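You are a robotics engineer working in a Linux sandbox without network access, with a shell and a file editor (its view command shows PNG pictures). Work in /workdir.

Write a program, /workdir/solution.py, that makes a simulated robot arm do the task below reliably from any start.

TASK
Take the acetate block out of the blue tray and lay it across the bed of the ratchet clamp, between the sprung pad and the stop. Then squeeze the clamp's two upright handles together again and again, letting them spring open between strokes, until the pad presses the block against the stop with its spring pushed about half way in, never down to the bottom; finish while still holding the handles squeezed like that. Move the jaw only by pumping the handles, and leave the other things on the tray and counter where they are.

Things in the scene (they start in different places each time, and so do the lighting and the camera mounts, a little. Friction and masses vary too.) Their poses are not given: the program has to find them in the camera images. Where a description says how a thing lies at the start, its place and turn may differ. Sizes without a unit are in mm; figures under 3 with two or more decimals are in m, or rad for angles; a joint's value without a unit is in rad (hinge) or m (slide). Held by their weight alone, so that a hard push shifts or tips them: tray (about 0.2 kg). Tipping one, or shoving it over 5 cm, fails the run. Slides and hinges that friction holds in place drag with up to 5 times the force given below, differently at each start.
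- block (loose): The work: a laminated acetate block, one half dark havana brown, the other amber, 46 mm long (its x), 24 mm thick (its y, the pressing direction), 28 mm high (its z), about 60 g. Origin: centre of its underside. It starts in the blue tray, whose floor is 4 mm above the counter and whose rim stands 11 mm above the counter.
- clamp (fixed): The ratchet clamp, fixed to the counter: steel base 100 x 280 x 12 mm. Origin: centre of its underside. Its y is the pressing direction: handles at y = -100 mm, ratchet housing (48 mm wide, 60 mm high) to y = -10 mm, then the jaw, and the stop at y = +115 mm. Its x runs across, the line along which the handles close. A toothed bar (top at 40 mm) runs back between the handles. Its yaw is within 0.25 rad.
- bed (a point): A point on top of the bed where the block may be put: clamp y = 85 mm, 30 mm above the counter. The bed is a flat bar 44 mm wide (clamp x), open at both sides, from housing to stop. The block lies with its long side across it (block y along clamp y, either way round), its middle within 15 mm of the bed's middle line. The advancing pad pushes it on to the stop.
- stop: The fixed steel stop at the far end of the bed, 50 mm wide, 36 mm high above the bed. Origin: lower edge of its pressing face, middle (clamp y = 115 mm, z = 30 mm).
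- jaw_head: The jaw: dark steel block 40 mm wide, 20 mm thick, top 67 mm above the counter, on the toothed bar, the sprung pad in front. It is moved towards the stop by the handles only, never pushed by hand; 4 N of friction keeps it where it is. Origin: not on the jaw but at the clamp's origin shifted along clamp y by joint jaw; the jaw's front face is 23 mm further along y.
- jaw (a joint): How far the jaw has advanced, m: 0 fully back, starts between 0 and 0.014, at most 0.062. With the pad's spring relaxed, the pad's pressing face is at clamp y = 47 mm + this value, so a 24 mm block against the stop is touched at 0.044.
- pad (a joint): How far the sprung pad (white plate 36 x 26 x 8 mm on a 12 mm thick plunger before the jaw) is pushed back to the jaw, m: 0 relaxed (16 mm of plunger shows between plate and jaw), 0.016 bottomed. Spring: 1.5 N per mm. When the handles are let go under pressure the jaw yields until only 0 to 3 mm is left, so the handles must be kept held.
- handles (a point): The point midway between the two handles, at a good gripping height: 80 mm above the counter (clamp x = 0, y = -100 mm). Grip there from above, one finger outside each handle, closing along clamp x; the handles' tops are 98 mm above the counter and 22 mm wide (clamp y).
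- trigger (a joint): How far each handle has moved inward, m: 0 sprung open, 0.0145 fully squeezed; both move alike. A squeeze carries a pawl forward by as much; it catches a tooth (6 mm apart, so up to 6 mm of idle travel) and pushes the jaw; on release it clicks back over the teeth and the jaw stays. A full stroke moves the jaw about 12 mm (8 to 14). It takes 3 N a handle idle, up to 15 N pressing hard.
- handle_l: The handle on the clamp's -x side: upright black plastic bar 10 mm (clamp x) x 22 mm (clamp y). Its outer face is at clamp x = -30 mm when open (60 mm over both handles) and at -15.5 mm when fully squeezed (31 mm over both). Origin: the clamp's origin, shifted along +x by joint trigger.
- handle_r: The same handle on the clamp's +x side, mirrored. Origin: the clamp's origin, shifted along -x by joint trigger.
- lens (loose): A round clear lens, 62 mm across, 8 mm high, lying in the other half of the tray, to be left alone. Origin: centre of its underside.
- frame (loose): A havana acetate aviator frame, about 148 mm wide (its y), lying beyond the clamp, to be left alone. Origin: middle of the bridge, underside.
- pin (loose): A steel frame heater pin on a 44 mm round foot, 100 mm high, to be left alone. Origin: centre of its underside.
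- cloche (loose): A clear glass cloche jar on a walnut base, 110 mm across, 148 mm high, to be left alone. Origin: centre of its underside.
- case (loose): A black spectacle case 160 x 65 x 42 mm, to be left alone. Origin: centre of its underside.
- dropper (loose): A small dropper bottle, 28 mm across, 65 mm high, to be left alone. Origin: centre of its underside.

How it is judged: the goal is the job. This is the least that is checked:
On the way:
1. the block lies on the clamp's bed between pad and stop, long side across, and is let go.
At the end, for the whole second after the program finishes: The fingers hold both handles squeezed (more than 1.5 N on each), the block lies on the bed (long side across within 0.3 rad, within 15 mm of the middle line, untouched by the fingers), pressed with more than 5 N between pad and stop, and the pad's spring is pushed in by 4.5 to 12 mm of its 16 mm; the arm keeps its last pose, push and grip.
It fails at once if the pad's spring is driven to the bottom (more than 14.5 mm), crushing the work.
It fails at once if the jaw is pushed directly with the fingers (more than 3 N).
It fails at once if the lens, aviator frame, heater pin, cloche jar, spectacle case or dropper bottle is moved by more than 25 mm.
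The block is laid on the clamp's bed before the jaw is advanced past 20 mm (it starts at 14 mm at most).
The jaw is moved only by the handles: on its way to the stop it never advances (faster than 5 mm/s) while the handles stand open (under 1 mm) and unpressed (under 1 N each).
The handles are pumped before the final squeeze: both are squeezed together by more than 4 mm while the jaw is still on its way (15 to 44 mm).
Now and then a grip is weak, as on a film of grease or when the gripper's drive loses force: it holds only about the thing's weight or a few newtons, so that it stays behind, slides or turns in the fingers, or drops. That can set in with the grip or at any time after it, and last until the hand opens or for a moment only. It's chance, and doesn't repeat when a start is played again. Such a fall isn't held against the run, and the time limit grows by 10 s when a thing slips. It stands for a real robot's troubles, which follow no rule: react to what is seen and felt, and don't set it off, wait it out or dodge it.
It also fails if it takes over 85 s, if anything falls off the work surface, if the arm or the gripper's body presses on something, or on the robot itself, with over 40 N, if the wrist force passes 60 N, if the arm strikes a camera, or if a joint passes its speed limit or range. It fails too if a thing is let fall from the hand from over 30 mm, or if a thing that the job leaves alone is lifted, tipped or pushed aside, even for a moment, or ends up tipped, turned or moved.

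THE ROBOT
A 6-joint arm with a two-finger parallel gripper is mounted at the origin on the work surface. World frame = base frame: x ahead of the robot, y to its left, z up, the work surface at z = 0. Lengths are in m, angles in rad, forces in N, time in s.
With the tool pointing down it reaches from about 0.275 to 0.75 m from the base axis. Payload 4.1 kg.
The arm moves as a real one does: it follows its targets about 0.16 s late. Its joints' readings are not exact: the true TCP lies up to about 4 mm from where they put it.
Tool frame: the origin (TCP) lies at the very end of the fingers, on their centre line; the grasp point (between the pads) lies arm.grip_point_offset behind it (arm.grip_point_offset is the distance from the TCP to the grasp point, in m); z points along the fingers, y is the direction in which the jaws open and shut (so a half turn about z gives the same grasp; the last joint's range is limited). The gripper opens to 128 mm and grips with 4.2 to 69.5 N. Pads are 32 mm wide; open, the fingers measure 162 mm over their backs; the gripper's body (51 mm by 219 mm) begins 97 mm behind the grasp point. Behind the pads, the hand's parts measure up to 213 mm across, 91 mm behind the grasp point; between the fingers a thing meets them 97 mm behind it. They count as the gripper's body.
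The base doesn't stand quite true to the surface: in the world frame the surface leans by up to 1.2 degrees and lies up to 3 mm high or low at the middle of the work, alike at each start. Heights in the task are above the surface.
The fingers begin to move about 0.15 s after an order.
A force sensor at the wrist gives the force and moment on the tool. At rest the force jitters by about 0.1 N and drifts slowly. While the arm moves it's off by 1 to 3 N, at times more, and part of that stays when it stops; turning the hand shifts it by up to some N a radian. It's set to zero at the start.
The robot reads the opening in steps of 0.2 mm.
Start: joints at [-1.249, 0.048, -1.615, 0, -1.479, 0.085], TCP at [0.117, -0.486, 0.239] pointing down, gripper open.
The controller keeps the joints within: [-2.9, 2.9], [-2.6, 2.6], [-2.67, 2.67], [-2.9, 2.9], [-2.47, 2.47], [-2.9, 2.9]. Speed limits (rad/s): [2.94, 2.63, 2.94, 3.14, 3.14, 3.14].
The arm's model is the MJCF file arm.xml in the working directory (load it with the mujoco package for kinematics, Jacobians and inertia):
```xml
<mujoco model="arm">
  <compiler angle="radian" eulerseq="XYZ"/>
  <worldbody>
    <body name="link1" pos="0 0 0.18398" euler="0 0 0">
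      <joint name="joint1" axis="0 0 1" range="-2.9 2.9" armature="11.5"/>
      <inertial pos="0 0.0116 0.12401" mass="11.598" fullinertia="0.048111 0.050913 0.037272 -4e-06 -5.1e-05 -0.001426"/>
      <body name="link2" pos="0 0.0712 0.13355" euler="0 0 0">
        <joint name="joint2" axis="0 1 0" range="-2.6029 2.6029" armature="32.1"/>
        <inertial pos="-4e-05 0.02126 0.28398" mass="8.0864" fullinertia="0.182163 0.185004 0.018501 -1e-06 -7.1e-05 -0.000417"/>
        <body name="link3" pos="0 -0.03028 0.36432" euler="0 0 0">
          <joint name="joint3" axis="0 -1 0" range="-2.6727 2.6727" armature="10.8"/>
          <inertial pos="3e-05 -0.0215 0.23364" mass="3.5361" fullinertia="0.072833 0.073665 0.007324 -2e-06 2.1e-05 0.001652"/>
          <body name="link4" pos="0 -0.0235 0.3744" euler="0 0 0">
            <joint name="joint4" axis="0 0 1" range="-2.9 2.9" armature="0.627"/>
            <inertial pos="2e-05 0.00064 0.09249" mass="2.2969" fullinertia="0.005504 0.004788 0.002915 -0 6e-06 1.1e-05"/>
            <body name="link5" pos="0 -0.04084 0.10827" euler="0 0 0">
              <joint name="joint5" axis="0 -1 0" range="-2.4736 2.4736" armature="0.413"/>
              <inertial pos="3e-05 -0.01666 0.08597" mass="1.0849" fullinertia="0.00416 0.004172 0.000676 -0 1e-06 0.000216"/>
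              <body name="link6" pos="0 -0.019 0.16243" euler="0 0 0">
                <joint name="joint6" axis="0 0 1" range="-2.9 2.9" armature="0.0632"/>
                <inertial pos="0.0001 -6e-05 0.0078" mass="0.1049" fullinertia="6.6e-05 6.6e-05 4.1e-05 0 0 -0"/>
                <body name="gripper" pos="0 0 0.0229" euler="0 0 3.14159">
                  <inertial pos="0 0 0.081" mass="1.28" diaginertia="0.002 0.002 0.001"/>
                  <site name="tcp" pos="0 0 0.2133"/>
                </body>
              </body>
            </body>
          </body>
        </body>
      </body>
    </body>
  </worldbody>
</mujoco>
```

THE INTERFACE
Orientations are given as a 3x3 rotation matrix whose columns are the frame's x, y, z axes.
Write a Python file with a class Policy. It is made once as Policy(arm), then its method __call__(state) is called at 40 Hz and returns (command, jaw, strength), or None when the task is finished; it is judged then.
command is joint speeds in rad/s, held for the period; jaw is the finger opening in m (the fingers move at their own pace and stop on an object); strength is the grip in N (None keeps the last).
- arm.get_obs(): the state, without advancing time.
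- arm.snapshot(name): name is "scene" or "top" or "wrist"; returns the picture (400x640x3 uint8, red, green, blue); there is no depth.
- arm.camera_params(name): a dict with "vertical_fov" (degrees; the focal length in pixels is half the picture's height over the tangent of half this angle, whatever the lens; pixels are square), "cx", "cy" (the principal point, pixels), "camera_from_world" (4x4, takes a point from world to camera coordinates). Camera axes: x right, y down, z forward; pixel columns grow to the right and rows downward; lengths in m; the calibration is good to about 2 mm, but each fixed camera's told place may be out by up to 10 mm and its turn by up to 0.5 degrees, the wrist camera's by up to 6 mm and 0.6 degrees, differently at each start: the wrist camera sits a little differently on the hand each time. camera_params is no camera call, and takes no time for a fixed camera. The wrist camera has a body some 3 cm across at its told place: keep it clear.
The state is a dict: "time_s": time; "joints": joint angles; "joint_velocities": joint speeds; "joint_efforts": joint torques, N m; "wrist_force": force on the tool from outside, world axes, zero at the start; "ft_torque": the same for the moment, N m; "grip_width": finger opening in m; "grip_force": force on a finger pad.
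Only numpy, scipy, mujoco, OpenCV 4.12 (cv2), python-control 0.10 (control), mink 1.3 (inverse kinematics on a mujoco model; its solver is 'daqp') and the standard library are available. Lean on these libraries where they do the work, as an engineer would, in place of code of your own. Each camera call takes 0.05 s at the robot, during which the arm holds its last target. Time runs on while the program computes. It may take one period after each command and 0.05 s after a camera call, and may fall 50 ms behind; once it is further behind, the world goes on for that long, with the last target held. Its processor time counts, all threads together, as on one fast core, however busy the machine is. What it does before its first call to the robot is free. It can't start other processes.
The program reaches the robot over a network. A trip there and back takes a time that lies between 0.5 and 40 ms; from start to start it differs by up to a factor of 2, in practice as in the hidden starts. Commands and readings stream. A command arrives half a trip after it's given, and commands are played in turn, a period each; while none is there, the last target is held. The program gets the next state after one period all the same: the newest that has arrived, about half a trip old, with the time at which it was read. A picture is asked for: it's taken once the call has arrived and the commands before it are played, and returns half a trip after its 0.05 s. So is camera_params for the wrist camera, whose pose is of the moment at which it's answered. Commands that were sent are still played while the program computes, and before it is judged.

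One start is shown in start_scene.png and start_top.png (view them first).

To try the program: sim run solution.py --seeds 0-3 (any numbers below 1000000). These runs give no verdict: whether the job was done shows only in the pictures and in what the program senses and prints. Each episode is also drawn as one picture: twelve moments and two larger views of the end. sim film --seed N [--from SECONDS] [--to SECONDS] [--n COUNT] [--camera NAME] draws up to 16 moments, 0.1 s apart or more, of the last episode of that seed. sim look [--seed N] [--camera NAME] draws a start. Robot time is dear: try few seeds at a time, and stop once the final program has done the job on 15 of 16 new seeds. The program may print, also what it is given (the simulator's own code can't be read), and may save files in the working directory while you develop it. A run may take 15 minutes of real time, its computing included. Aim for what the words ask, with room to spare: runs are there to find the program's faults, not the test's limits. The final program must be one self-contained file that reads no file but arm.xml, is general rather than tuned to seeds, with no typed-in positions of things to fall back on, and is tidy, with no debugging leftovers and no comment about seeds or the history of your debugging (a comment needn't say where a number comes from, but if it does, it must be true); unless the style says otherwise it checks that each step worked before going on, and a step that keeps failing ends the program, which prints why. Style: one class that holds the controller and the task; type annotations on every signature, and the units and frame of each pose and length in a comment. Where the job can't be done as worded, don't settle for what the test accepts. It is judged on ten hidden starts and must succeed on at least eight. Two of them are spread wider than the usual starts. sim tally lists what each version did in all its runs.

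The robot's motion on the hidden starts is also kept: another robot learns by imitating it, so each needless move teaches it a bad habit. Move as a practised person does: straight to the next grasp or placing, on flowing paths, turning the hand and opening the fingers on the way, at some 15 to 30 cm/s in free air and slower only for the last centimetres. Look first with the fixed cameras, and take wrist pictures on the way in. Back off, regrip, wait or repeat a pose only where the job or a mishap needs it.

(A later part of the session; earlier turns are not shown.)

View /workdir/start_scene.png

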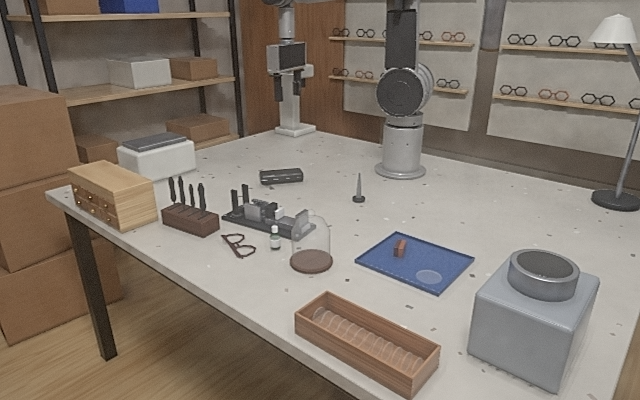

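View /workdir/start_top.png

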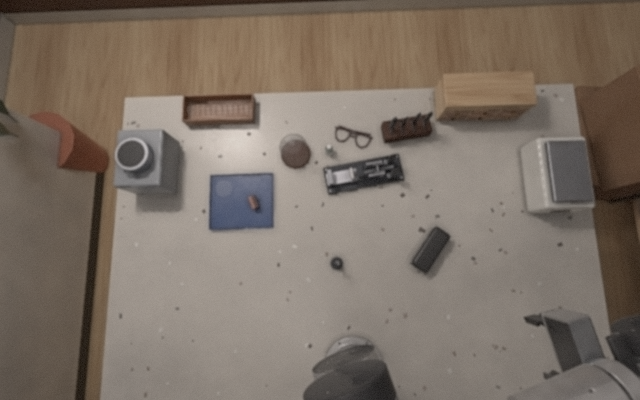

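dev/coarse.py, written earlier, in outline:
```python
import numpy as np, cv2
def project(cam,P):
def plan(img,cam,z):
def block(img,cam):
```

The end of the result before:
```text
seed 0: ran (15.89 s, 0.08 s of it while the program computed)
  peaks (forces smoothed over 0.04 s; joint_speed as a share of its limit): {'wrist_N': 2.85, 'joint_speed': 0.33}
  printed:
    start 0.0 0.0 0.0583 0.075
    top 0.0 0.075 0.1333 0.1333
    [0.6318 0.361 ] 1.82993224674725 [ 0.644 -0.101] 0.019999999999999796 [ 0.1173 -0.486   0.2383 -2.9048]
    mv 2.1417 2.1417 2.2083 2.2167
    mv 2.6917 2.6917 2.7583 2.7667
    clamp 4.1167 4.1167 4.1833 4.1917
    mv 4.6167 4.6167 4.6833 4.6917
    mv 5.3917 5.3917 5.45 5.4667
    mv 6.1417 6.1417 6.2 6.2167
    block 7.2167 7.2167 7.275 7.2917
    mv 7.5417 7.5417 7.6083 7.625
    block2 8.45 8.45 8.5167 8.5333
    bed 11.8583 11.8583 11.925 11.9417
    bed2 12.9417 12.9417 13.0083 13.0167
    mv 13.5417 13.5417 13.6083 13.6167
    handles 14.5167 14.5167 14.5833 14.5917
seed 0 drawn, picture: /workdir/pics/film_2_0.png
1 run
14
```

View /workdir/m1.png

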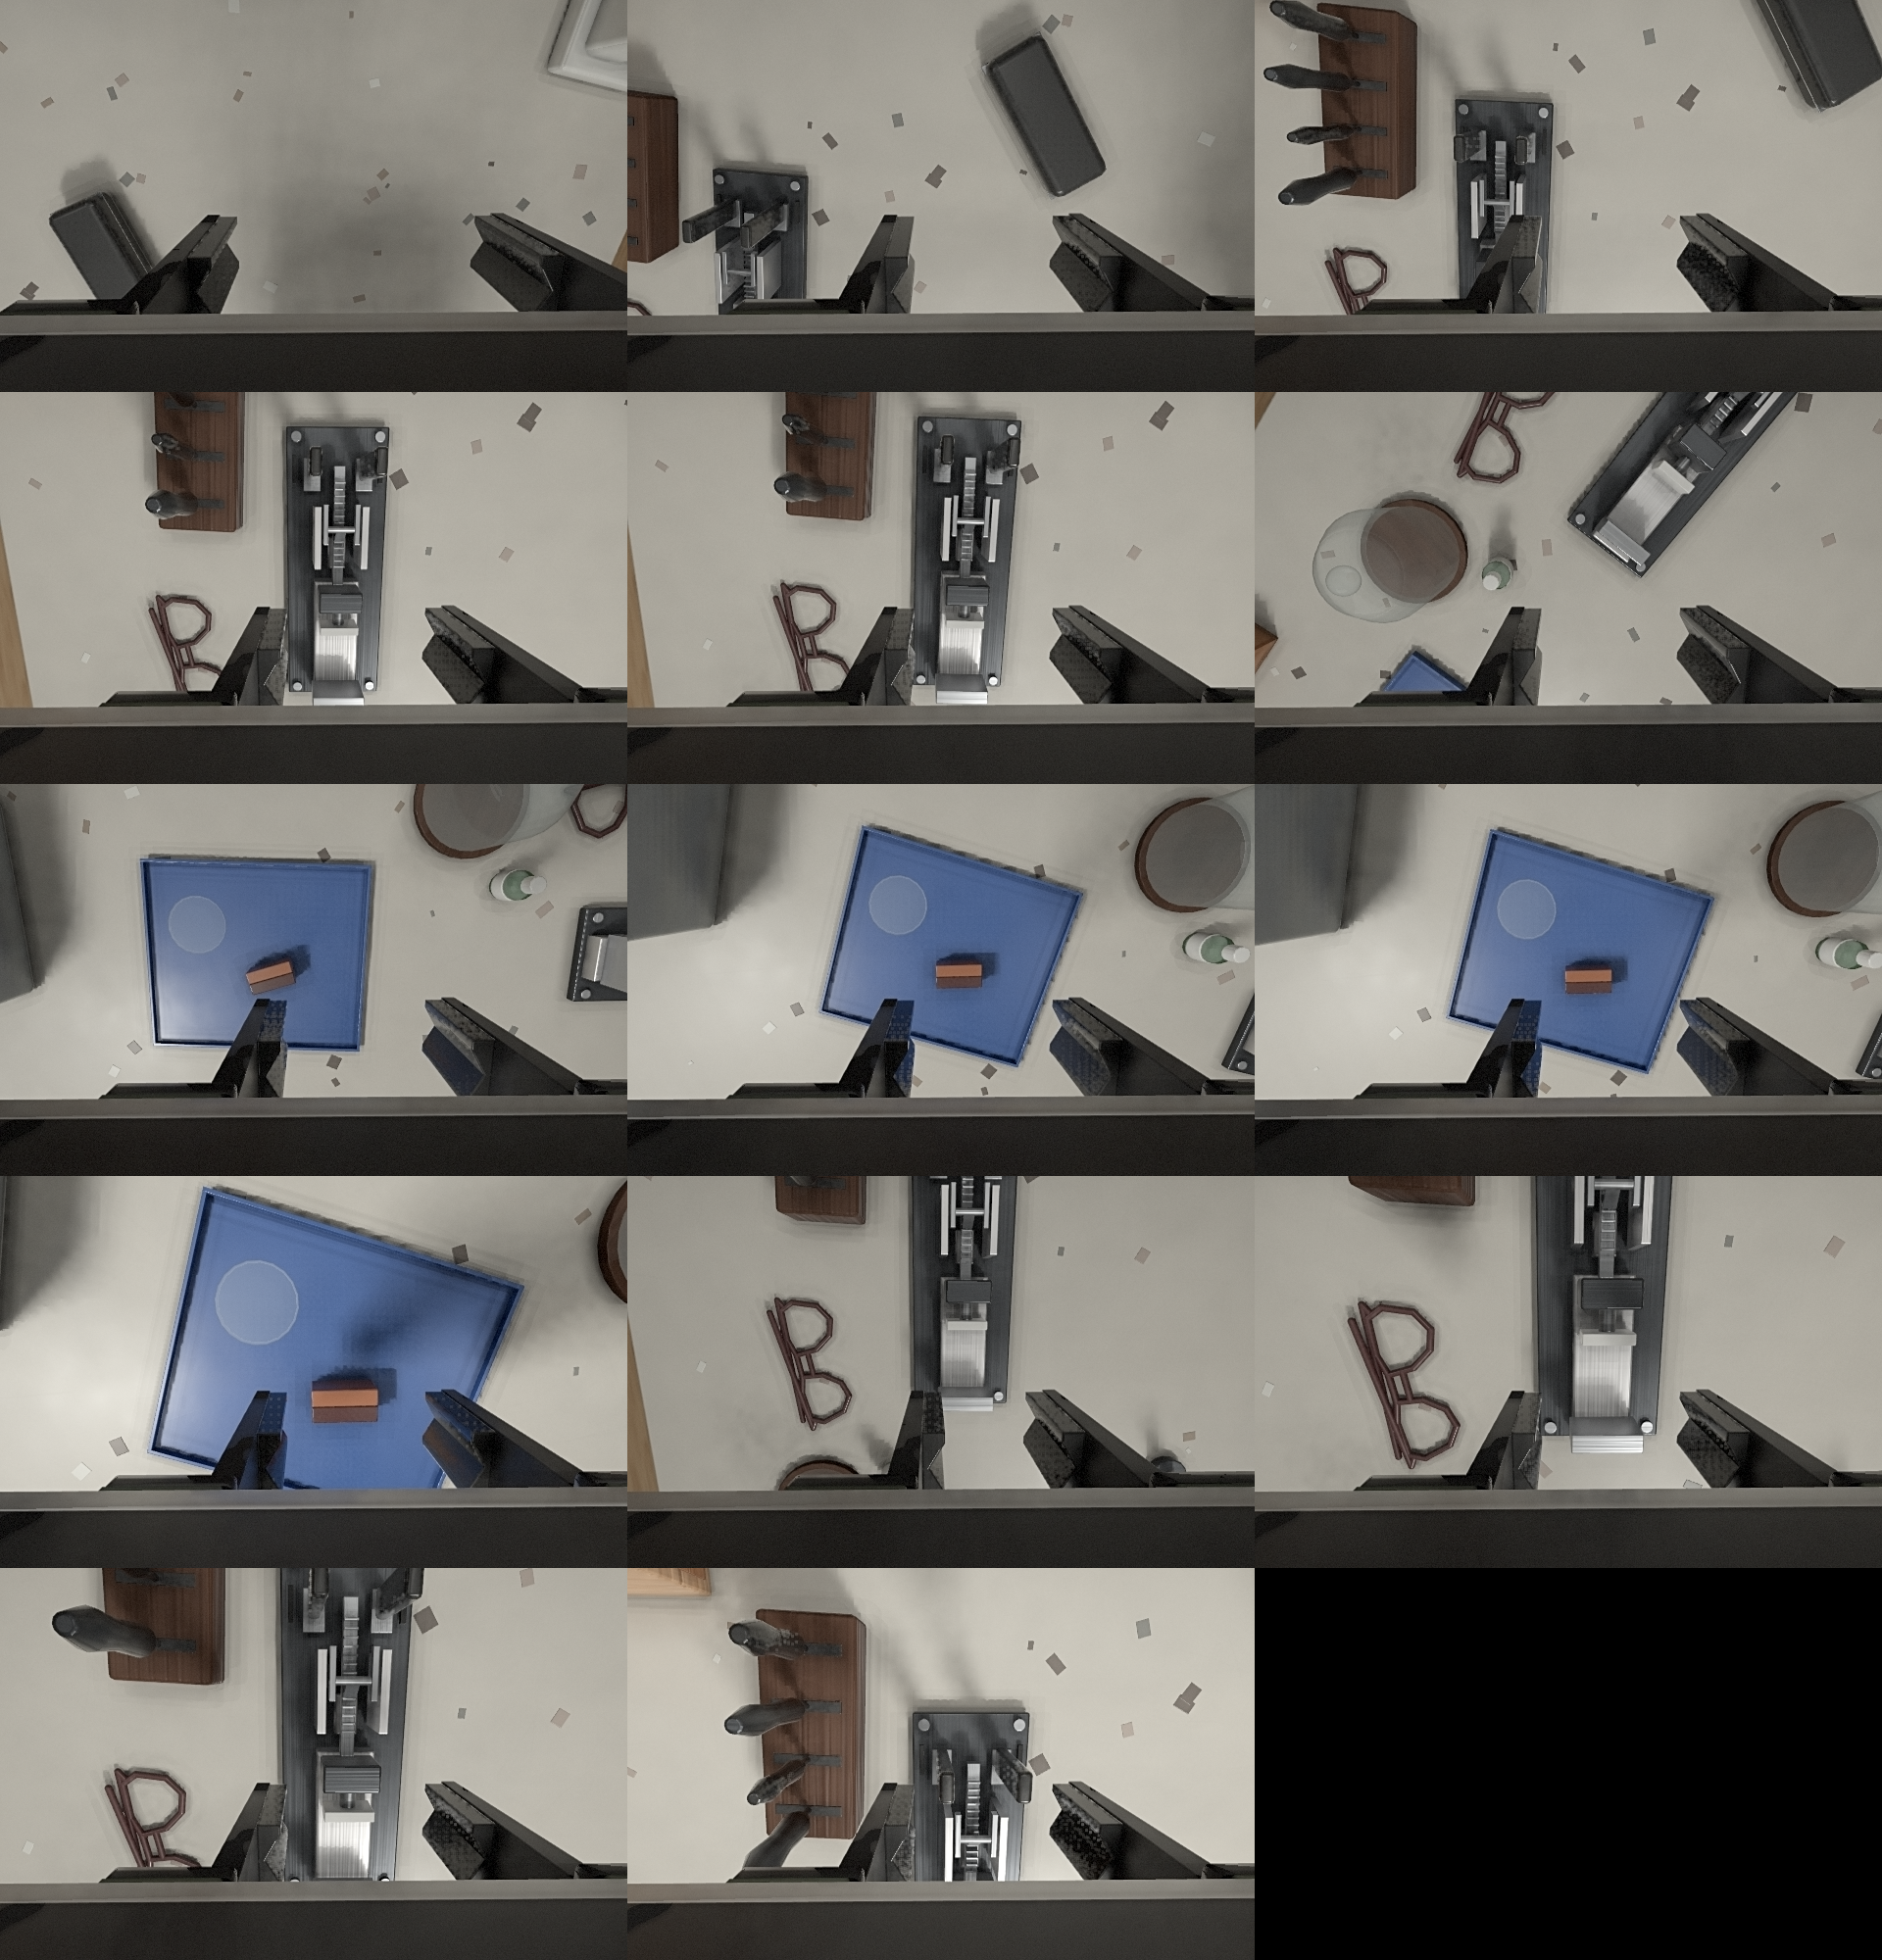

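```bash
cd /workdir; cat > dev/a1.py <<'E'
import pickle,cv2,numpy as np,sys
sys.path.insert(0,'dev'); from coarse import project
import mujoco
np.set_printoptions(precision=4,suppress=True,linewidth=160)
L,P=pickle.load(open('data/p1.pkl','rb'))
m=mujoco.MjModel.from_xml_path('arm.xml'); d=mujoco.MjData(m)
def fk(q):
    d.qpos[:]=q; mujoco.mj_kinematics(m,d); T=np.eye(4); T[:3,:3]=d.site_xmat[0].reshape(3,3); T[:3,3]=d.site_xpos[0]; return T
W=[p for p in P if p['name']=='wrist']
for p in W:
    C=np.linalg.inv(p['cam']['camera_from_world'])
    print(p['tag'],[ (np.linalg.inv(fk(p[k]['joints']))@C)[:3,3]*1e3 for k in ('st','o1','o2')], (p['o1']['joints']-L[p['i']-1]['q'])*1e3 if p['i'] else '')
z=lambda i,x,y,w,h,k:cv2.resize(W[i]['img'][y:y+h,x:x+w,::-1],None,fx=k,fy=k,interpolation=cv2.INTER_CUBIC)
cv2.imwrite('m1.png',np.vstack([np.hstack([z(3,250,20,200,310,3),z(11,250,0,200,310,3),z(13,260,20,200,310,3)]),np.hstack([z(0,170,200,100,130,6),z(0,470,200,100,130,6),z(9,300,160,100,130,6)])]))
for l in L[160:260:3]: print(round(l['time_s'],3),l['p'][:3],fk(l['joints'])[:3,3],l['wrist_force'])
for l in L[:30]: print(round(l['time_s'],3),l['grip_width'],l['grip_force'])
E
python dev/a1.py
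```

View /workdir/m1.png

```text
start [array([  65.4654,  -25.4408, -192.5599]), array([  65.4665,  -25.4406, -192.5612]), array([  65.4651,  -25.4399, -192.5619])] 
mv [array([  52.197 ,  -48.5361, -190.8347]), array([  64.042 ,  -27.909 , -192.3642]), array([  65.4637,  -25.4393, -192.5632])] [-53.131  -43.8479 -40.4481   0.1036  -1.5749 -67.3581]
mv [array([  56.0115,  -39.9831, -190.7786]), array([  65.4668,  -25.4404, -192.5686]), array([  66.5589,  -23.7525, -192.7647])] [-25.6209 -41.4182 -47.0993   0.0931   7.5634 -36.6525]
clamp [array([  65.4435,  -25.4897, -192.4682]), array([  65.4672,  -25.4389, -192.5625]), array([  65.4674,  -25.4353, -192.5712])] [-0.1174 -0.6033 -0.2447 -0.1187  0.0527  0.0229]
mv [array([  59.4882,  -26.884 , -192.4182]), array([  65.4626,  -25.4409, -192.5639]), array([  66.3029,  -25.2374, -192.5579])] [-14.4093   5.3753   6.4232  -0.1229  -2.1689  20.5645]
mv [array([  43.4928,  -45.6538, -192.8781]), array([  62.9395,  -28.1274, -192.6019]), array([  67.8802,  -22.7679, -192.5341])] [-54.7435 -16.972  -19.7673  -0.3994   5.2682  85.6157]
mv [array([  63.3203,  -44.9977, -192.3552]), array([  65.34  ,  -27.7011, -192.5356]), array([  65.5514,  -23.2617, -192.5894])] [-23.92   -31.1578 -44.2151  -0.3981  14.9512  57.0301]
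block [array([  65.4495,  -25.5556, -192.616 ]), array([  65.4615,  -25.4587, -192.5677]), array([  65.4676,  -25.4245, -192.5627])] [-0.4543 -1.1556 -0.2805 -0.4114  0.0762 -0.0082]
mv [array([  65.9206,  -25.6244, -179.069 ]), array([  65.3922,  -25.4181, -190.6414]), array([  65.5836,  -25.4751, -194.546 ])] [ -0.018   -4.8532  52.2485  -0.4276 -46.2928  -0.0112]
block2 [array([  65.1541,  -25.3341, -191.917 ]), array([  65.4325,  -25.4292, -192.4857]), array([  65.4958,  -25.4494, -192.637 ])] [-0.0029 -2.3312  1.5047 -0.0668 -0.1486 -0.0046]
bed [array([  65.5884,  -25.4358, -192.5906]), array([  65.4756,  -25.4389, -192.5629]), array([  65.4515,  -25.4402, -192.5616])] [ 0.2731 -0.4674 -0.0653 -0.0623  0.187   0.0173]
bed2 [array([  65.4721,  -25.0719, -191.8747]), array([  65.4714,  -25.4   , -192.4801]), array([  65.467 ,  -25.4414, -192.5631])] [ 0.0431 -2.5479  1.4904 -0.0657 -0.102   0.02  ]
mv [array([  91.7628,  -25.2771, -196.4615]), array([  68.3777,  -25.4181, -192.9876]), array([  65.463 ,  -25.4402, -192.5616])] [ 49.1476 -16.0102 -29.6677  -0.0869  14.8063  48.5749]
handles [array([  65.5061,  -25.5954, -192.8424]), array([  65.4727,  -25.4582, -192.5931]), array([  65.4625,  -25.4423, -192.5619])] [ 1.3434 -1.5277 -1.0364 -0.0617  0.083   0.0093]
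4.442 [ 0.6438 -0.0945  0.2   ] [ 0.6441 -0.1005  0.2002] [ 0.1011 -0.3007 -0.2476]
4.517 [ 0.6437 -0.0882  0.2   ] [ 0.6442 -0.099   0.2001] [ 0.1326 -0.4965 -0.1995]
4.592 [ 0.6434 -0.0793  0.2   ] [ 0.6439 -0.0957  0.1998] [ 0.2609 -0.6225 -0.4765]
4.742 [ 0.6431 -0.0677  0.2   ] [ 0.6433 -0.0836  0.1997] [ 0.1368  0.052  -0.0995]
4.817 [ 0.6427 -0.0532  0.2   ] [ 0.6432 -0.0782  0.2002] [ 0.0855 -0.8708 -0.3562]
4.892 [ 0.6423 -0.0359  0.2   ] [ 0.6433 -0.0705  0.2005] [ 0.2638 -1.3128  0.2875]
4.967 [ 0.6418 -0.0161  0.2   ] [ 0.6432 -0.0584  0.2005] [ 0.3781 -1.0611  0.472 ]
5.042 [0.6412 0.0061 0.2   ] [ 0.6426 -0.0426  0.2003] [-0.1947 -1.2839 -0.7173]
5.117 [0.6405 0.0303 0.2   ] [ 0.642  -0.0239  0.2004] [-1.1325 -0.5944 -0.6416]
5.192 [0.6398 0.0562 0.2   ] [ 0.6415 -0.0027  0.2006] [-0.6744 -2.2058 -0.5524]
5.267 [0.6391 0.0833 0.2   ] [0.6409 0.0207 0.2008] [ 0.6541 -1.86    0.0019]
5.342 [0.6384 0.1112 0.2   ] [0.6403 0.0458 0.201 ] [-0.4336 -0.4134  0.1921]
5.492 [0.6376 0.1394 0.2   ] [0.6391 0.0985 0.2016] [-1.1868  1.6874  0.9467]
5.567 [0.6369 0.1674 0.2   ] [0.6388 0.1169 0.2013] [-0.9994 -0.6089  0.6901]
5.642 [0.6362 0.1949 0.2   ] [0.6378 0.134  0.2011] [-1.734  -1.7993 -0.2275]
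5.717 [0.6355 0.2212 0.2   ] [0.637  0.1566 0.2014] [-0.4398 -2.6668  0.8471]
5.792 [0.6348 0.246  0.2   ] [0.6366 0.183  0.2018] [-0.4971 -1.7107  0.765 ]
5.867 [0.6342 0.2689 0.2   ] [0.6361 0.21   0.202 ] [-0.6015 -1.3174  0.1649]
5.942 [0.6337 0.2896 0.2   ] [0.6354 0.2358 0.2018] [0.1953 0.1661 0.6996]
6.017 [0.6332 0.3077 0.2   ] [0.6347 0.2596 0.2014] [-1.1702  0.3643  0.6168]
6.092 [0.6328 0.3231 0.2   ] [0.634  0.2812 0.201 ] [-0.5739  0.6466 -0.1191]
6.242 [0.6324 0.3357 0.2   ] [0.6332 0.3167 0.2005] [-2.0633  0.9122  0.3044]
6.317 [0.6322 0.3455 0.2   ] [0.6331 0.3268 0.1997] [-1.6202 -0.4764  0.3927]
6.392 [0.632  0.3526 0.2   ] [0.6321 0.3339 0.1995] [-1.3271 -1.2302 -0.5347]
6.467 [0.6319 0.3572 0.2   ] [0.6317 0.3419 0.2003] [-1.9528 -1.0787 -0.1019]
6.542 [0.6318 0.3598 0.2   ] [0.6319 0.3498 0.201 ] [-1.8378 -0.7928  0.2098]
6.617 [0.6318 0.3608 0.2   ] [0.6322 0.3557 0.2009] [-1.3165  0.1732  0.1354]
6.692 [0.6318 0.361  0.2   ] [0.6322 0.359  0.2002] [-0.422  -0.0711  0.0199]
6.767 [0.6318 0.361  0.2   ] [0.6319 0.3601 0.1995] [-1.307  -0.5829 -0.4717]
6.842 [0.6318 0.361  0.2   ] [0.6317 0.3601 0.1995] [-1.2661 -0.6952  0.0897]
6.917 [0.6318 0.361  0.2   ] [0.6316 0.3601 0.1996] [-1.5138 -0.669  -0.0483]
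6.992 [0.6318 0.361  0.2   ] [0.6316 0.3601 0.1999] [-1.2366 -0.629  -0.0853]
7.067 [0.6318 0.361  0.2   ] [0.6319 0.3603 0.2003] [-1.4035 -0.7165 -0.0691]
7.142 [0.6318 0.361  0.2   ] [0.632  0.3604 0.2005] [-1.3074 -0.5284  0.1959]
0.0 0.128384 0.0
0.242 0.128384 0.0
0.267 0.128384 0.0
0.292 0.128384 0.0
0.317 0.128384 0.0
0.342 0.128384 0.0
0.367 0.128384 0.0
0.392 0.12767599999999998 0.0
0.417 0.12508 0.0
0.442 0.121304 0.0
0.467 0.117056 0.0
0.492 0.11209999999999999 0.0
0.517 0.10714399999999999 0.0
0.542 0.102188 0.0
0.567 0.096996 0.0
0.592 0.091804 0.0
0.617 0.086376 0.0
0.642 0.08189199999999999 0.0
0.667 0.07905999999999999 0.0
0.692 0.07740799999999999 0.0
0.717 0.07646399999999999 0.0
0.742 0.07575599999999999 0.0
0.767 0.07552 0.0
0.792 0.075284 0.0
0.817 0.075284 0.0
0.842 0.075048 0.0
0.867 0.075048 0.0
0.892 0.075048 0.0
0.917 0.075048 0.0
0.942 0.075048 0.0
```

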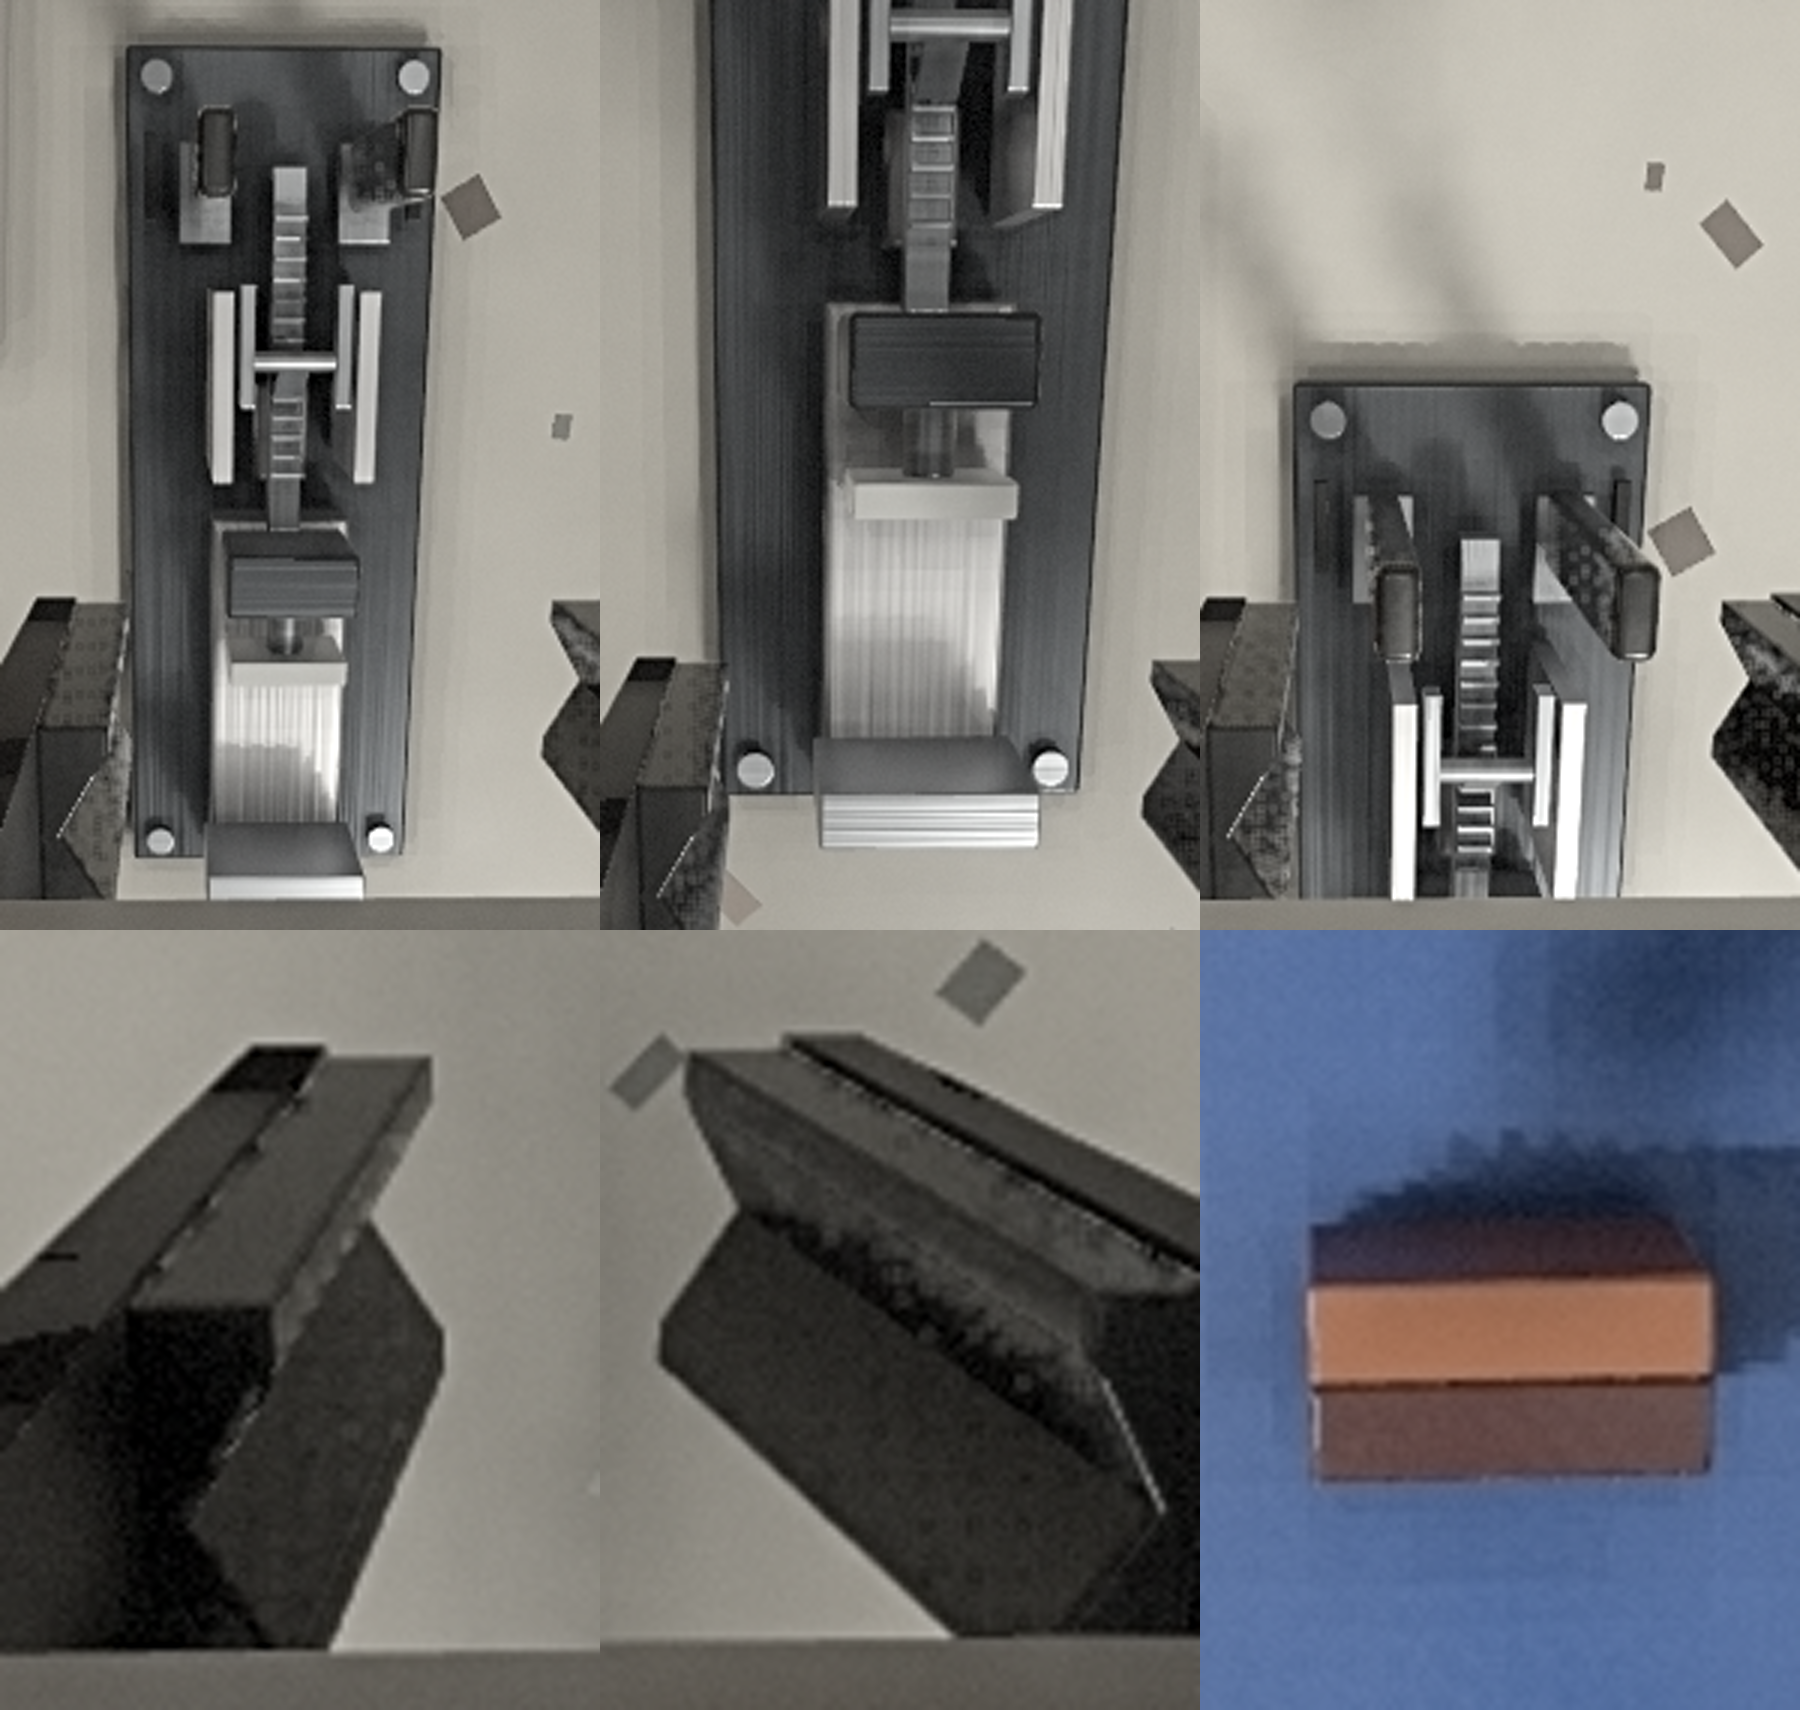

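```bash
cd /workdir; cat > dev/a2.py <<'E'
import pickle,cv2,numpy as np,sys,itertools
sys.path.insert(0,'dev')
import mujoco
from scipy.optimize import least_squares
from scipy.spatial.transform import Rotation as Rot
np.set_printoptions(precision=2,suppress=True,linewidth=160)
L,P=pickle.load(open('data/p1.pkl','rb'))
m=mujoco.MjModel.from_xml_path('arm.xml'); d=mujoco.MjData(m)
def fk(q):
    d.qpos[:]=q; mujoco.mj_kinematics(m,d); T=np.eye(4); T[:3,:3]=d.site_xmat[0].reshape(3,3); T[:3,3]=d.site_xpos[0]; return T
W=[p for p in P if p['name']=='wrist']; cam=W[0]['cam']; f=200/np.tan(np.radians(cam['vertical_fov'])/2); c0=np.array([cam['cx'],cam['cy']])
HE=np.linalg.inv(fk(W[0]['st']['joints']))@np.linalg.inv(cam['camera_from_world'])
def proj(C,X,k=0):
    c=(X-C[:3,3])@C[:3,:3]; n=c[...,:2]/c[...,2:]; return n*(1+k*(n*n).sum(-1,keepdims=True))*f+c0
def seg(a,b,n): # bright side on the right of a->b in image
    t=np.linspace(.12,.88,n)[:,None]; a=np.array(a,float);b=np.array(b,float); p=a+(b-a)*t
    return np.stack([p,p+(b-a)*.01],1)
def match(g,uv,reach,sgn):
    t=uv[:,1]-uv[:,0]; t/=np.linalg.norm(t,axis=1,keepdims=True); n=np.c_[t[:,1],-t[:,0]]*sgn[:,None]
    s=np.arange(-reach-1,reach+1.01,.5); pts=(uv[:,None,0]+s[None,:,None]*n[:,None]).astype(np.float32)
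    pr=cv2.remap(g,pts[...,0],pts[...,1],cv2.INTER_LINEAR,borderMode=cv2.BORDER_REPLICATE); gr=pr[:,2:]-pr[:,:-2]
    k=gr[:,1:-1].argmax(1)+1; i=np.arange(len(k)); a,b,c=gr[i,k-1],gr[i,k],gr[i,k+1]
    off=s[k+1]+.5*np.clip(.5*(a-c)/np.minimum(a-2*b+c,-1e-6),-1,1)
    return uv[:,0]+off[:,None]*n,n,b
def corr(x):
    T=np.eye(4); T[:3,:3]=Rot.from_rotvec(x[3:6]*1e-3).as_matrix(); T[:3,3]=x[:3]*1e-3; return HE@T
def fing(w,sh):
    hw,vw,vd,th=sh; S=[];G=[]
    for s in(1,-1):
        V=np.array([[hw,8,0],[hw,0,0],[vw,0,0],[0,vd,0],[-vw,0,0],[-hw,0,0],[-hw,0,-25]])*1e-3; V[:,1]=s*(V[:,1]+w/2)
        for i,n in enumerate([6,3,8,8,3,10]): S.append(seg(V[i],V[i+1],n)); G+= [-s]*n
    return np.concatenate(S),np.array(G)
gray=lambda p:cv2.GaussianBlur(p['img'].astype(np.float32).mean(2),(0,0),.7)
x=np.r_[0,-5,0,0,0,0,14.75,11.3,5.5,0.]; use=[0,1,5,10]
for reach in(5,3,2,2):
    M=[]
    for i in use:
        S,G=fing(W[i]['o1']['grip_width'],x[6:]); M.append(match(gray(W[i]),proj(corr(x),S),reach,G))
    def res(x): return np.concatenate([((proj(corr(x),fing(W[i]['o1']['grip_width'],x[6:])[0][:,0])-t)*n).sum(1)*(b>5) for i,(t,n,b) in zip(use,M)]+[x[:6]/[4,4,4,6,6,6]*.5,x[9:]])
    r=least_squares(res,x,loss='cauchy',f_scale=.5); x=r.x; print(x,np.median(abs(r.fun)),np.mean([np.mean(b>5) for _,_,b in M]))
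HEc=corr(x)
def draw(i,uv,k=4,box=(180,190,340,140)):
    x0,y0,w,h=box; im=cv2.resize(W[i]['img'][y0:y0+h,x0:x0+w,::-1],None,fx=k,fy=k,interpolation=cv2.INTER_CUBIC)
    for u in uv: cv2.circle(im,tuple(((u-[x0,y0]+.5)*k-.5).round().astype(int).tolist()),1,(0,255,0),-1)
    return im
cv2.imwrite('m1.png',np.vstack([draw(i,proj(HEc,fing(W[i]['o1']['grip_width'],x[6:])[0][:,0])) for i in (0,5,10)]))
pickle.dump(HEc,open('data/he.pkl','wb'))
E
python dev/a2.py
```

View /workdir/m1.png

```text
[-2.57 -3.1   0.59 10.54  8.54  5.4  14.8  10.55  5.87  0.  ] 0.1815737678396412 0.980263157894737
[-2.92 -3.3   0.7   9.4   9.98  4.77 14.77 10.55  5.87  0.  ] 0.13181059456144417 0.9539473684210527
[-2.96 -3.41  0.73  8.85 10.22  4.78 14.77 10.57  5.86  0.  ] 0.11221065470691732 0.9243421052631579
[-2.94 -3.42  0.72  8.77 10.12  4.8  14.77 10.57  5.86  0.  ] 0.11711358176771358 0.9243421052631579
```

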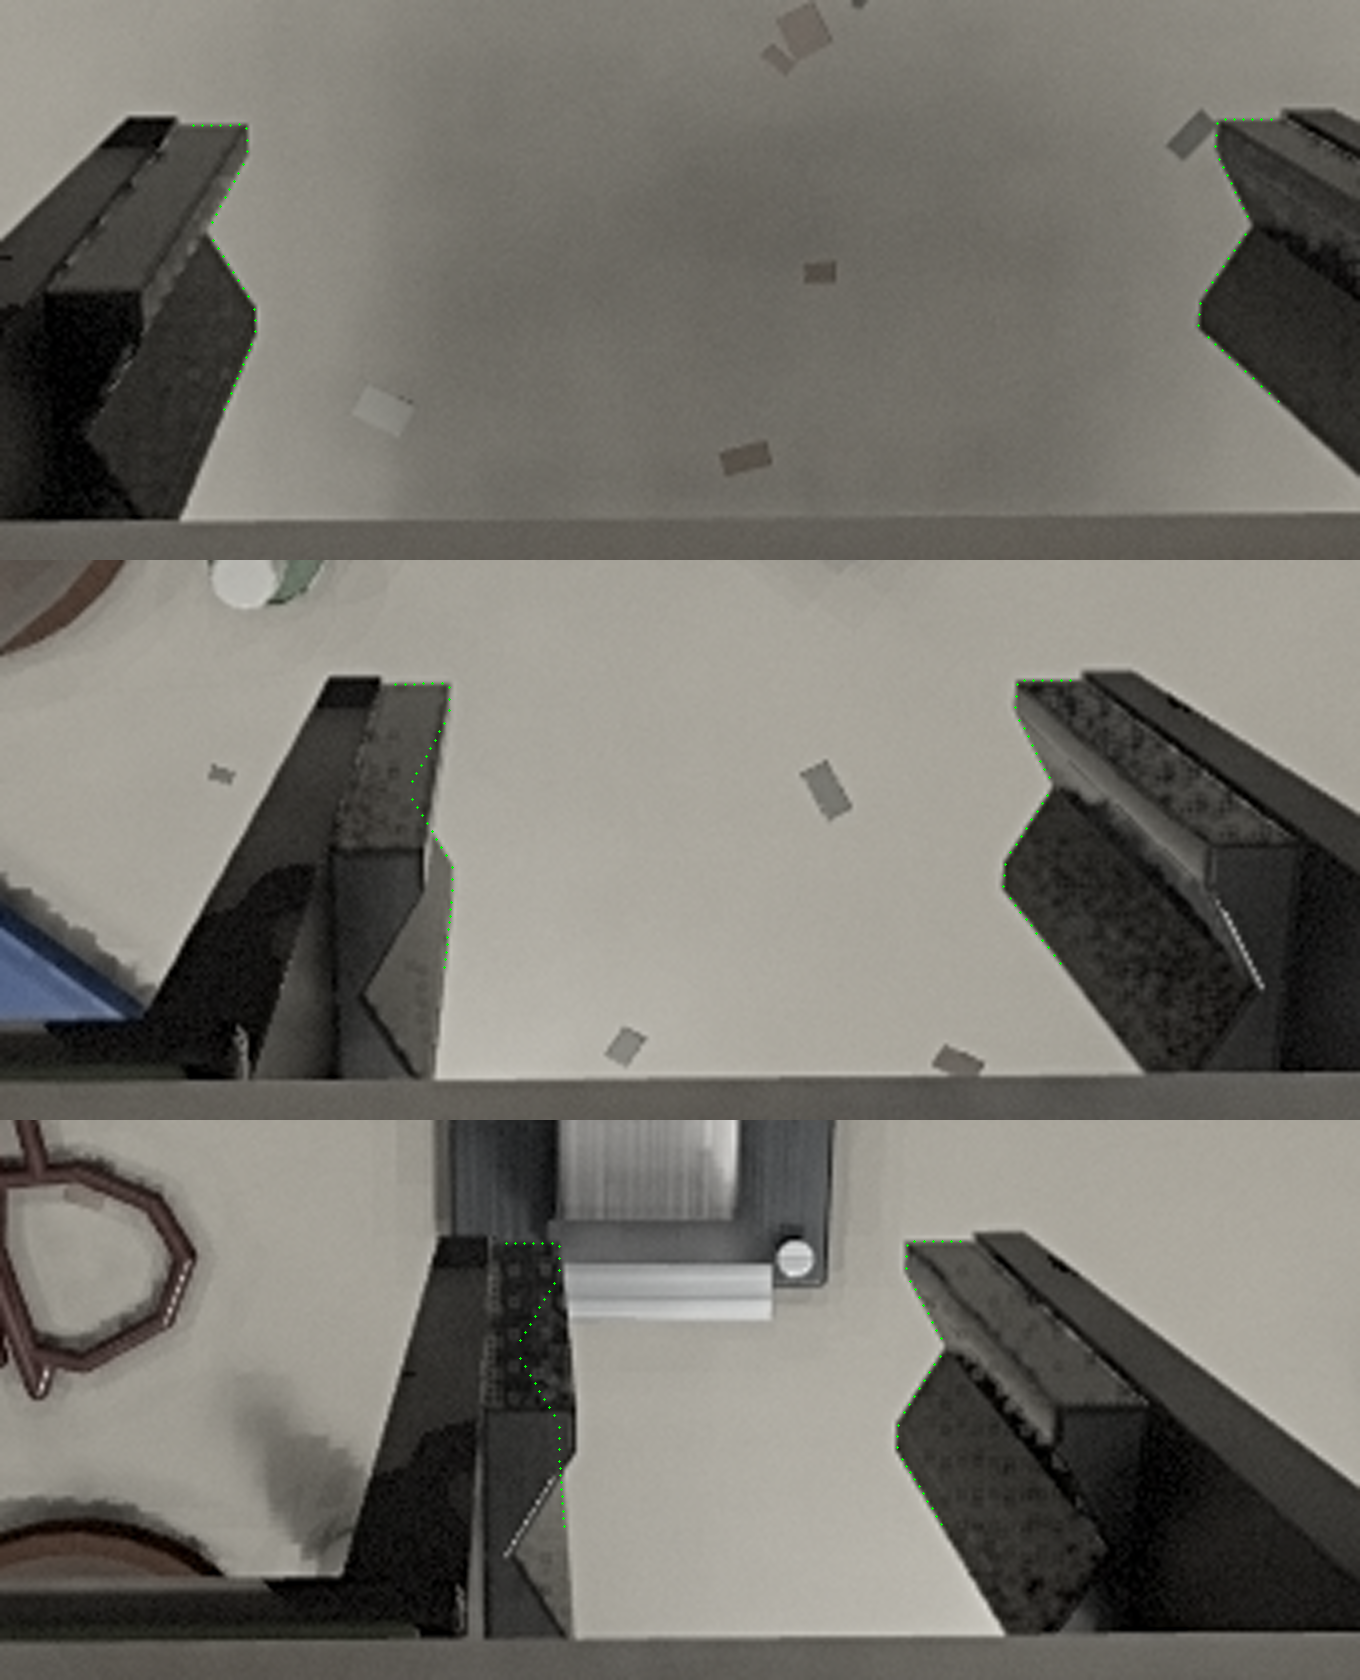

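```bash
cd /workdir; cat > dev/a3.py <<'E'
exec(open('dev/a2.py').read())
S=sorted([(l['time_s'],tuple(l['joints'])) for l in L]+[(p[k]['time_s'],tuple(p[k]['joints'])) for p in P for k in('st','o1','o2')])
ts=np.array([s[0] for s in S]); qs=np.array([s[1] for s in S]); ts,ii=np.unique(ts,return_index=True); qs=qs[ii]
from scipy.interpolate import PchipInterpolator
Q=PchipInterpolator(ts,qs)
def pose(x):
    T=np.eye(4); T[:3,:3]=Rot.from_euler('z',x[3]*1e-3).as_matrix(); T[:3,3]=x[:3]*1e-3; return T
def sil(half,cen,eye,step):
    out=[]
    for a in range(3):
        b,c=(a+1)%3,(a+2)%3
        for sb,sc in itertools.product((1,-1),repeat=2):
            if (sb*(eye[b]-cen[b])>half[b])!=(sc*(eye[c]-cen[c])>half[c]):
                p=np.zeros(3);p[b]=sb*half[b];p[c]=sc*half[c];q=p.copy();p[a]=-half[a];q[a]=half[a]
                out.append(seg(p+cen,q+cen,max(2,int(2*half[a]/step))))
    return np.concatenate(out)
def fit(idx,x,half,chan,step,dt=0,free=(0,1,2,3),thr=5):
    x=np.r_[x,dt,0.,0.,0,0][:9].astype(float); free=list(free); cen=np.array([0,0,half[2]])
    C=lambda i,x:fk(Q(W[i]['o1']['time_s']+x[4]*1e-3))@HEc
    def X(S,x):
        T=pose(x); T[:3,:3]=Rot.from_rotvec([x[7]*1e-3,x[8]*1e-3,0]).as_matrix()@T[:3,:3]; return S@T[:3,:3].T+T[:3,3]
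    for reach in(22,12,6,3,2,2):
        M=[]
        for i in idx:
            eye=(np.linalg.inv(pose(x))@C(i,x))[:3,3]; S=sil(np.array(half),cen,eye,step); uv=proj(C(i,x),X(S,x),x[5]*1e-3); t=uv[:,1]-uv[:,0]
            G=np.sign(((uv[:,0]-proj(C(i,x),X(cen,x)))*np.c_[t[:,1],-t[:,0]]).sum(1)); t,n,b=match(chan(W[i]),uv,reach,G)
            ok=(b>thr)&(t[:,1]<312)&(t[:,1]>2)&(t[:,0]>2); M.append((S[ok,0],t[ok],n[ok]))
        def res(y):
            z=x.copy(); z[free]=y
            return np.concatenate([((proj(C(i,z),X(S,z),z[5]*1e-3)-t)*n).sum(1)+z[6] for i,(S,t,n) in zip(idx,M)])
        r=least_squares(res,x[free],loss='cauchy',f_scale=max(.4,reach/6),diff_step=None); x[free]=r.x
    print(idx,x,np.median(abs(r.fun)).round(2),len(r.fun)); return x
H=(.05,.14,.006)
print('clamp')
for i in(3,10,11,13): fit([i],[644,-101,0,20],H,gray,.006)
x=fit([3,10,11,13],[644,-101,0,20],H,gray,.006)
fit([3,10,11,13],x[:4],H,gray,.006,free=(0,1,2,3,5,6,7,8))
for dt in(-50,-25,0):
    print('dt',dt)
    for i in(2,4,5,12): fit([i],x[:4],H,gray,.006,dt=dt)
for i in(2,4,5,12): fit([i],x[:4],H,gray,.006,dt=-25,free=(4,))
def blue(p):
    a=cv2.GaussianBlur(p['img'].astype(np.float32),(0,0),.7); return 100*(a[...,2]-a[...,0])/(a[...,2]+a[...,0]+10)
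print('block');H=(.023,.012,.014)
for dt in(-50,0):
  for i in(6,7,8,9): fit([i],[632,361,4,1830],H,blue,.002,dt=dt,thr=3)
E
python dev/a3.py
```

```text
[-2.57 -3.1   0.59 10.54  8.54  5.4  14.8  10.55  5.87  0.  ] 0.1815737678396412 0.980263157894737
[-2.92 -3.3   0.7   9.4   9.98  4.77 14.77 10.55  5.87  0.  ] 0.13181059456144417 0.9539473684210527
[-2.96 -3.41  0.73  8.85 10.22  4.78 14.77 10.57  5.86  0.  ] 0.11221065470691732 0.9243421052631579
[-2.94 -3.42  0.72  8.77 10.12  4.8  14.77 10.57  5.86  0.  ] 0.11711358176771358 0.9243421052631579
clamp
[3] [ 642.36 -102.31   13.68   13.16    0.      0.      0.      0.      0.  ] 0.14 107
[10] [ 643.47 -115.85   14.11   13.47    0.      0.      0.      0.      0.  ] 0.14 87
[11] [ 640.19 -104.02   -1.03   14.22    0.      0.      0.      0.      0.  ] 0.13 88
[13] [ 638.5  -102.92   -0.98   17.53    0.      0.      0.      0.      0.  ] 0.21 64
[3, 10, 11, 13] [ 639.94 -103.91   -1.2    11.23    0.      0.      0.      0.      0.  ] 0.63 363
[3, 10, 11, 13] [ 641.6  -103.79    5.06   20.48    0.    -56.48    1.    -69.38    4.49] 0.42 341
dt -50
[2] [ 640.48 -102.54   -1.43   19.07  -50.      0.      0.      0.      0.  ] 0.13 102
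[4] [ 641.35 -102.7     8.37   14.94  -50.      0.      0.      0.      0.  ] 0.26 118
[5] [ 646.18 -104.77   14.71   10.5   -50.      0.      0.      0.      0.  ] 0.11 82
[12] [639.94 -89.48  -0.06  12.98 -50.     0.     0.     0.     0.  ] 0.15 88
dt -25
[2] [645.84 -98.69  -2.12  16.99 -25.     0.     0.     0.     0.  ] 0.13 102
[4] [ 641.36 -100.68    8.32   23.01  -25.      0.      0.      0.      0.  ] 0.26 118
[5] [652.04 -95.32  14.9   45.95 -25.     0.     0.     0.     0.  ] 0.11 82
[12] [640.2  -98.39   1.24  12.38 -25.     0.     0.     0.     0.  ] 0.15 88
dt 0
[2] [651.01 -94.97  -2.77  15.23   0.     0.     0.     0.     0.  ] 0.13 102
[4] [641.37 -98.53   8.28  31.21   0.     0.     0.     0.     0.  ] 0.26 118
[5] [657.69 -85.84  15.01  80.74   0.     0.     0.     0.     0.  ] 0.1 82
[12] [640.24 -91.41   2.33  11.74   0.     0.     0.     0.     0.  ] 0.14 83
[2] [ 639.94 -103.91   -1.2    11.23  -53.33    0.      0.      0.      0.  ] 0.44 102
[4] [ 639.94 -103.91   -1.2    11.23  -39.68    0.      0.      0.      0.  ] 0.53 111
[5] [ 639.94 -103.91   -1.2    11.23  -55.98    0.      0.      0.      0.  ] 0.56 87
[12] [ 639.94 -103.91   -1.2    11.23    3.03    0.      0.      0.      0.  ] 0.72 89
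block
[6] [ 614.8   360.39  -35.21 1850.8   -50.      0.      0.      0.      0.  ] 0.31 98
[7] [ 619.86  355.73  -20.21 1848.56  -50.      0.      0.      0.      0.  ] 0.85 98
[8] [ 622.78  357.28   -9.08 1839.77  -50.      0.      0.      0.      0.  ] 0.35 98
[9] [ 622.31  358.33   -3.61 1852.43  -50.      0.      0.      0.      0.  ] 0.27 97
[6] [ 611.65  371.27  -35.33 1897.48    0.      0.      0.      0.      0.  ] 0.33 98
[7] [ 620.01  355.87  -19.51 1848.43    0.      0.      0.      0.      0.  ] 0.78 98
[8] [ 623.64  357.89  -18.72 1839.64    0.      0.      0.      0.      0.  ] 0.41 98
[9] [ 621.91  358.08   -4.16 1851.91    0.      0.      0.      0.      0.  ] 0.28 97
```

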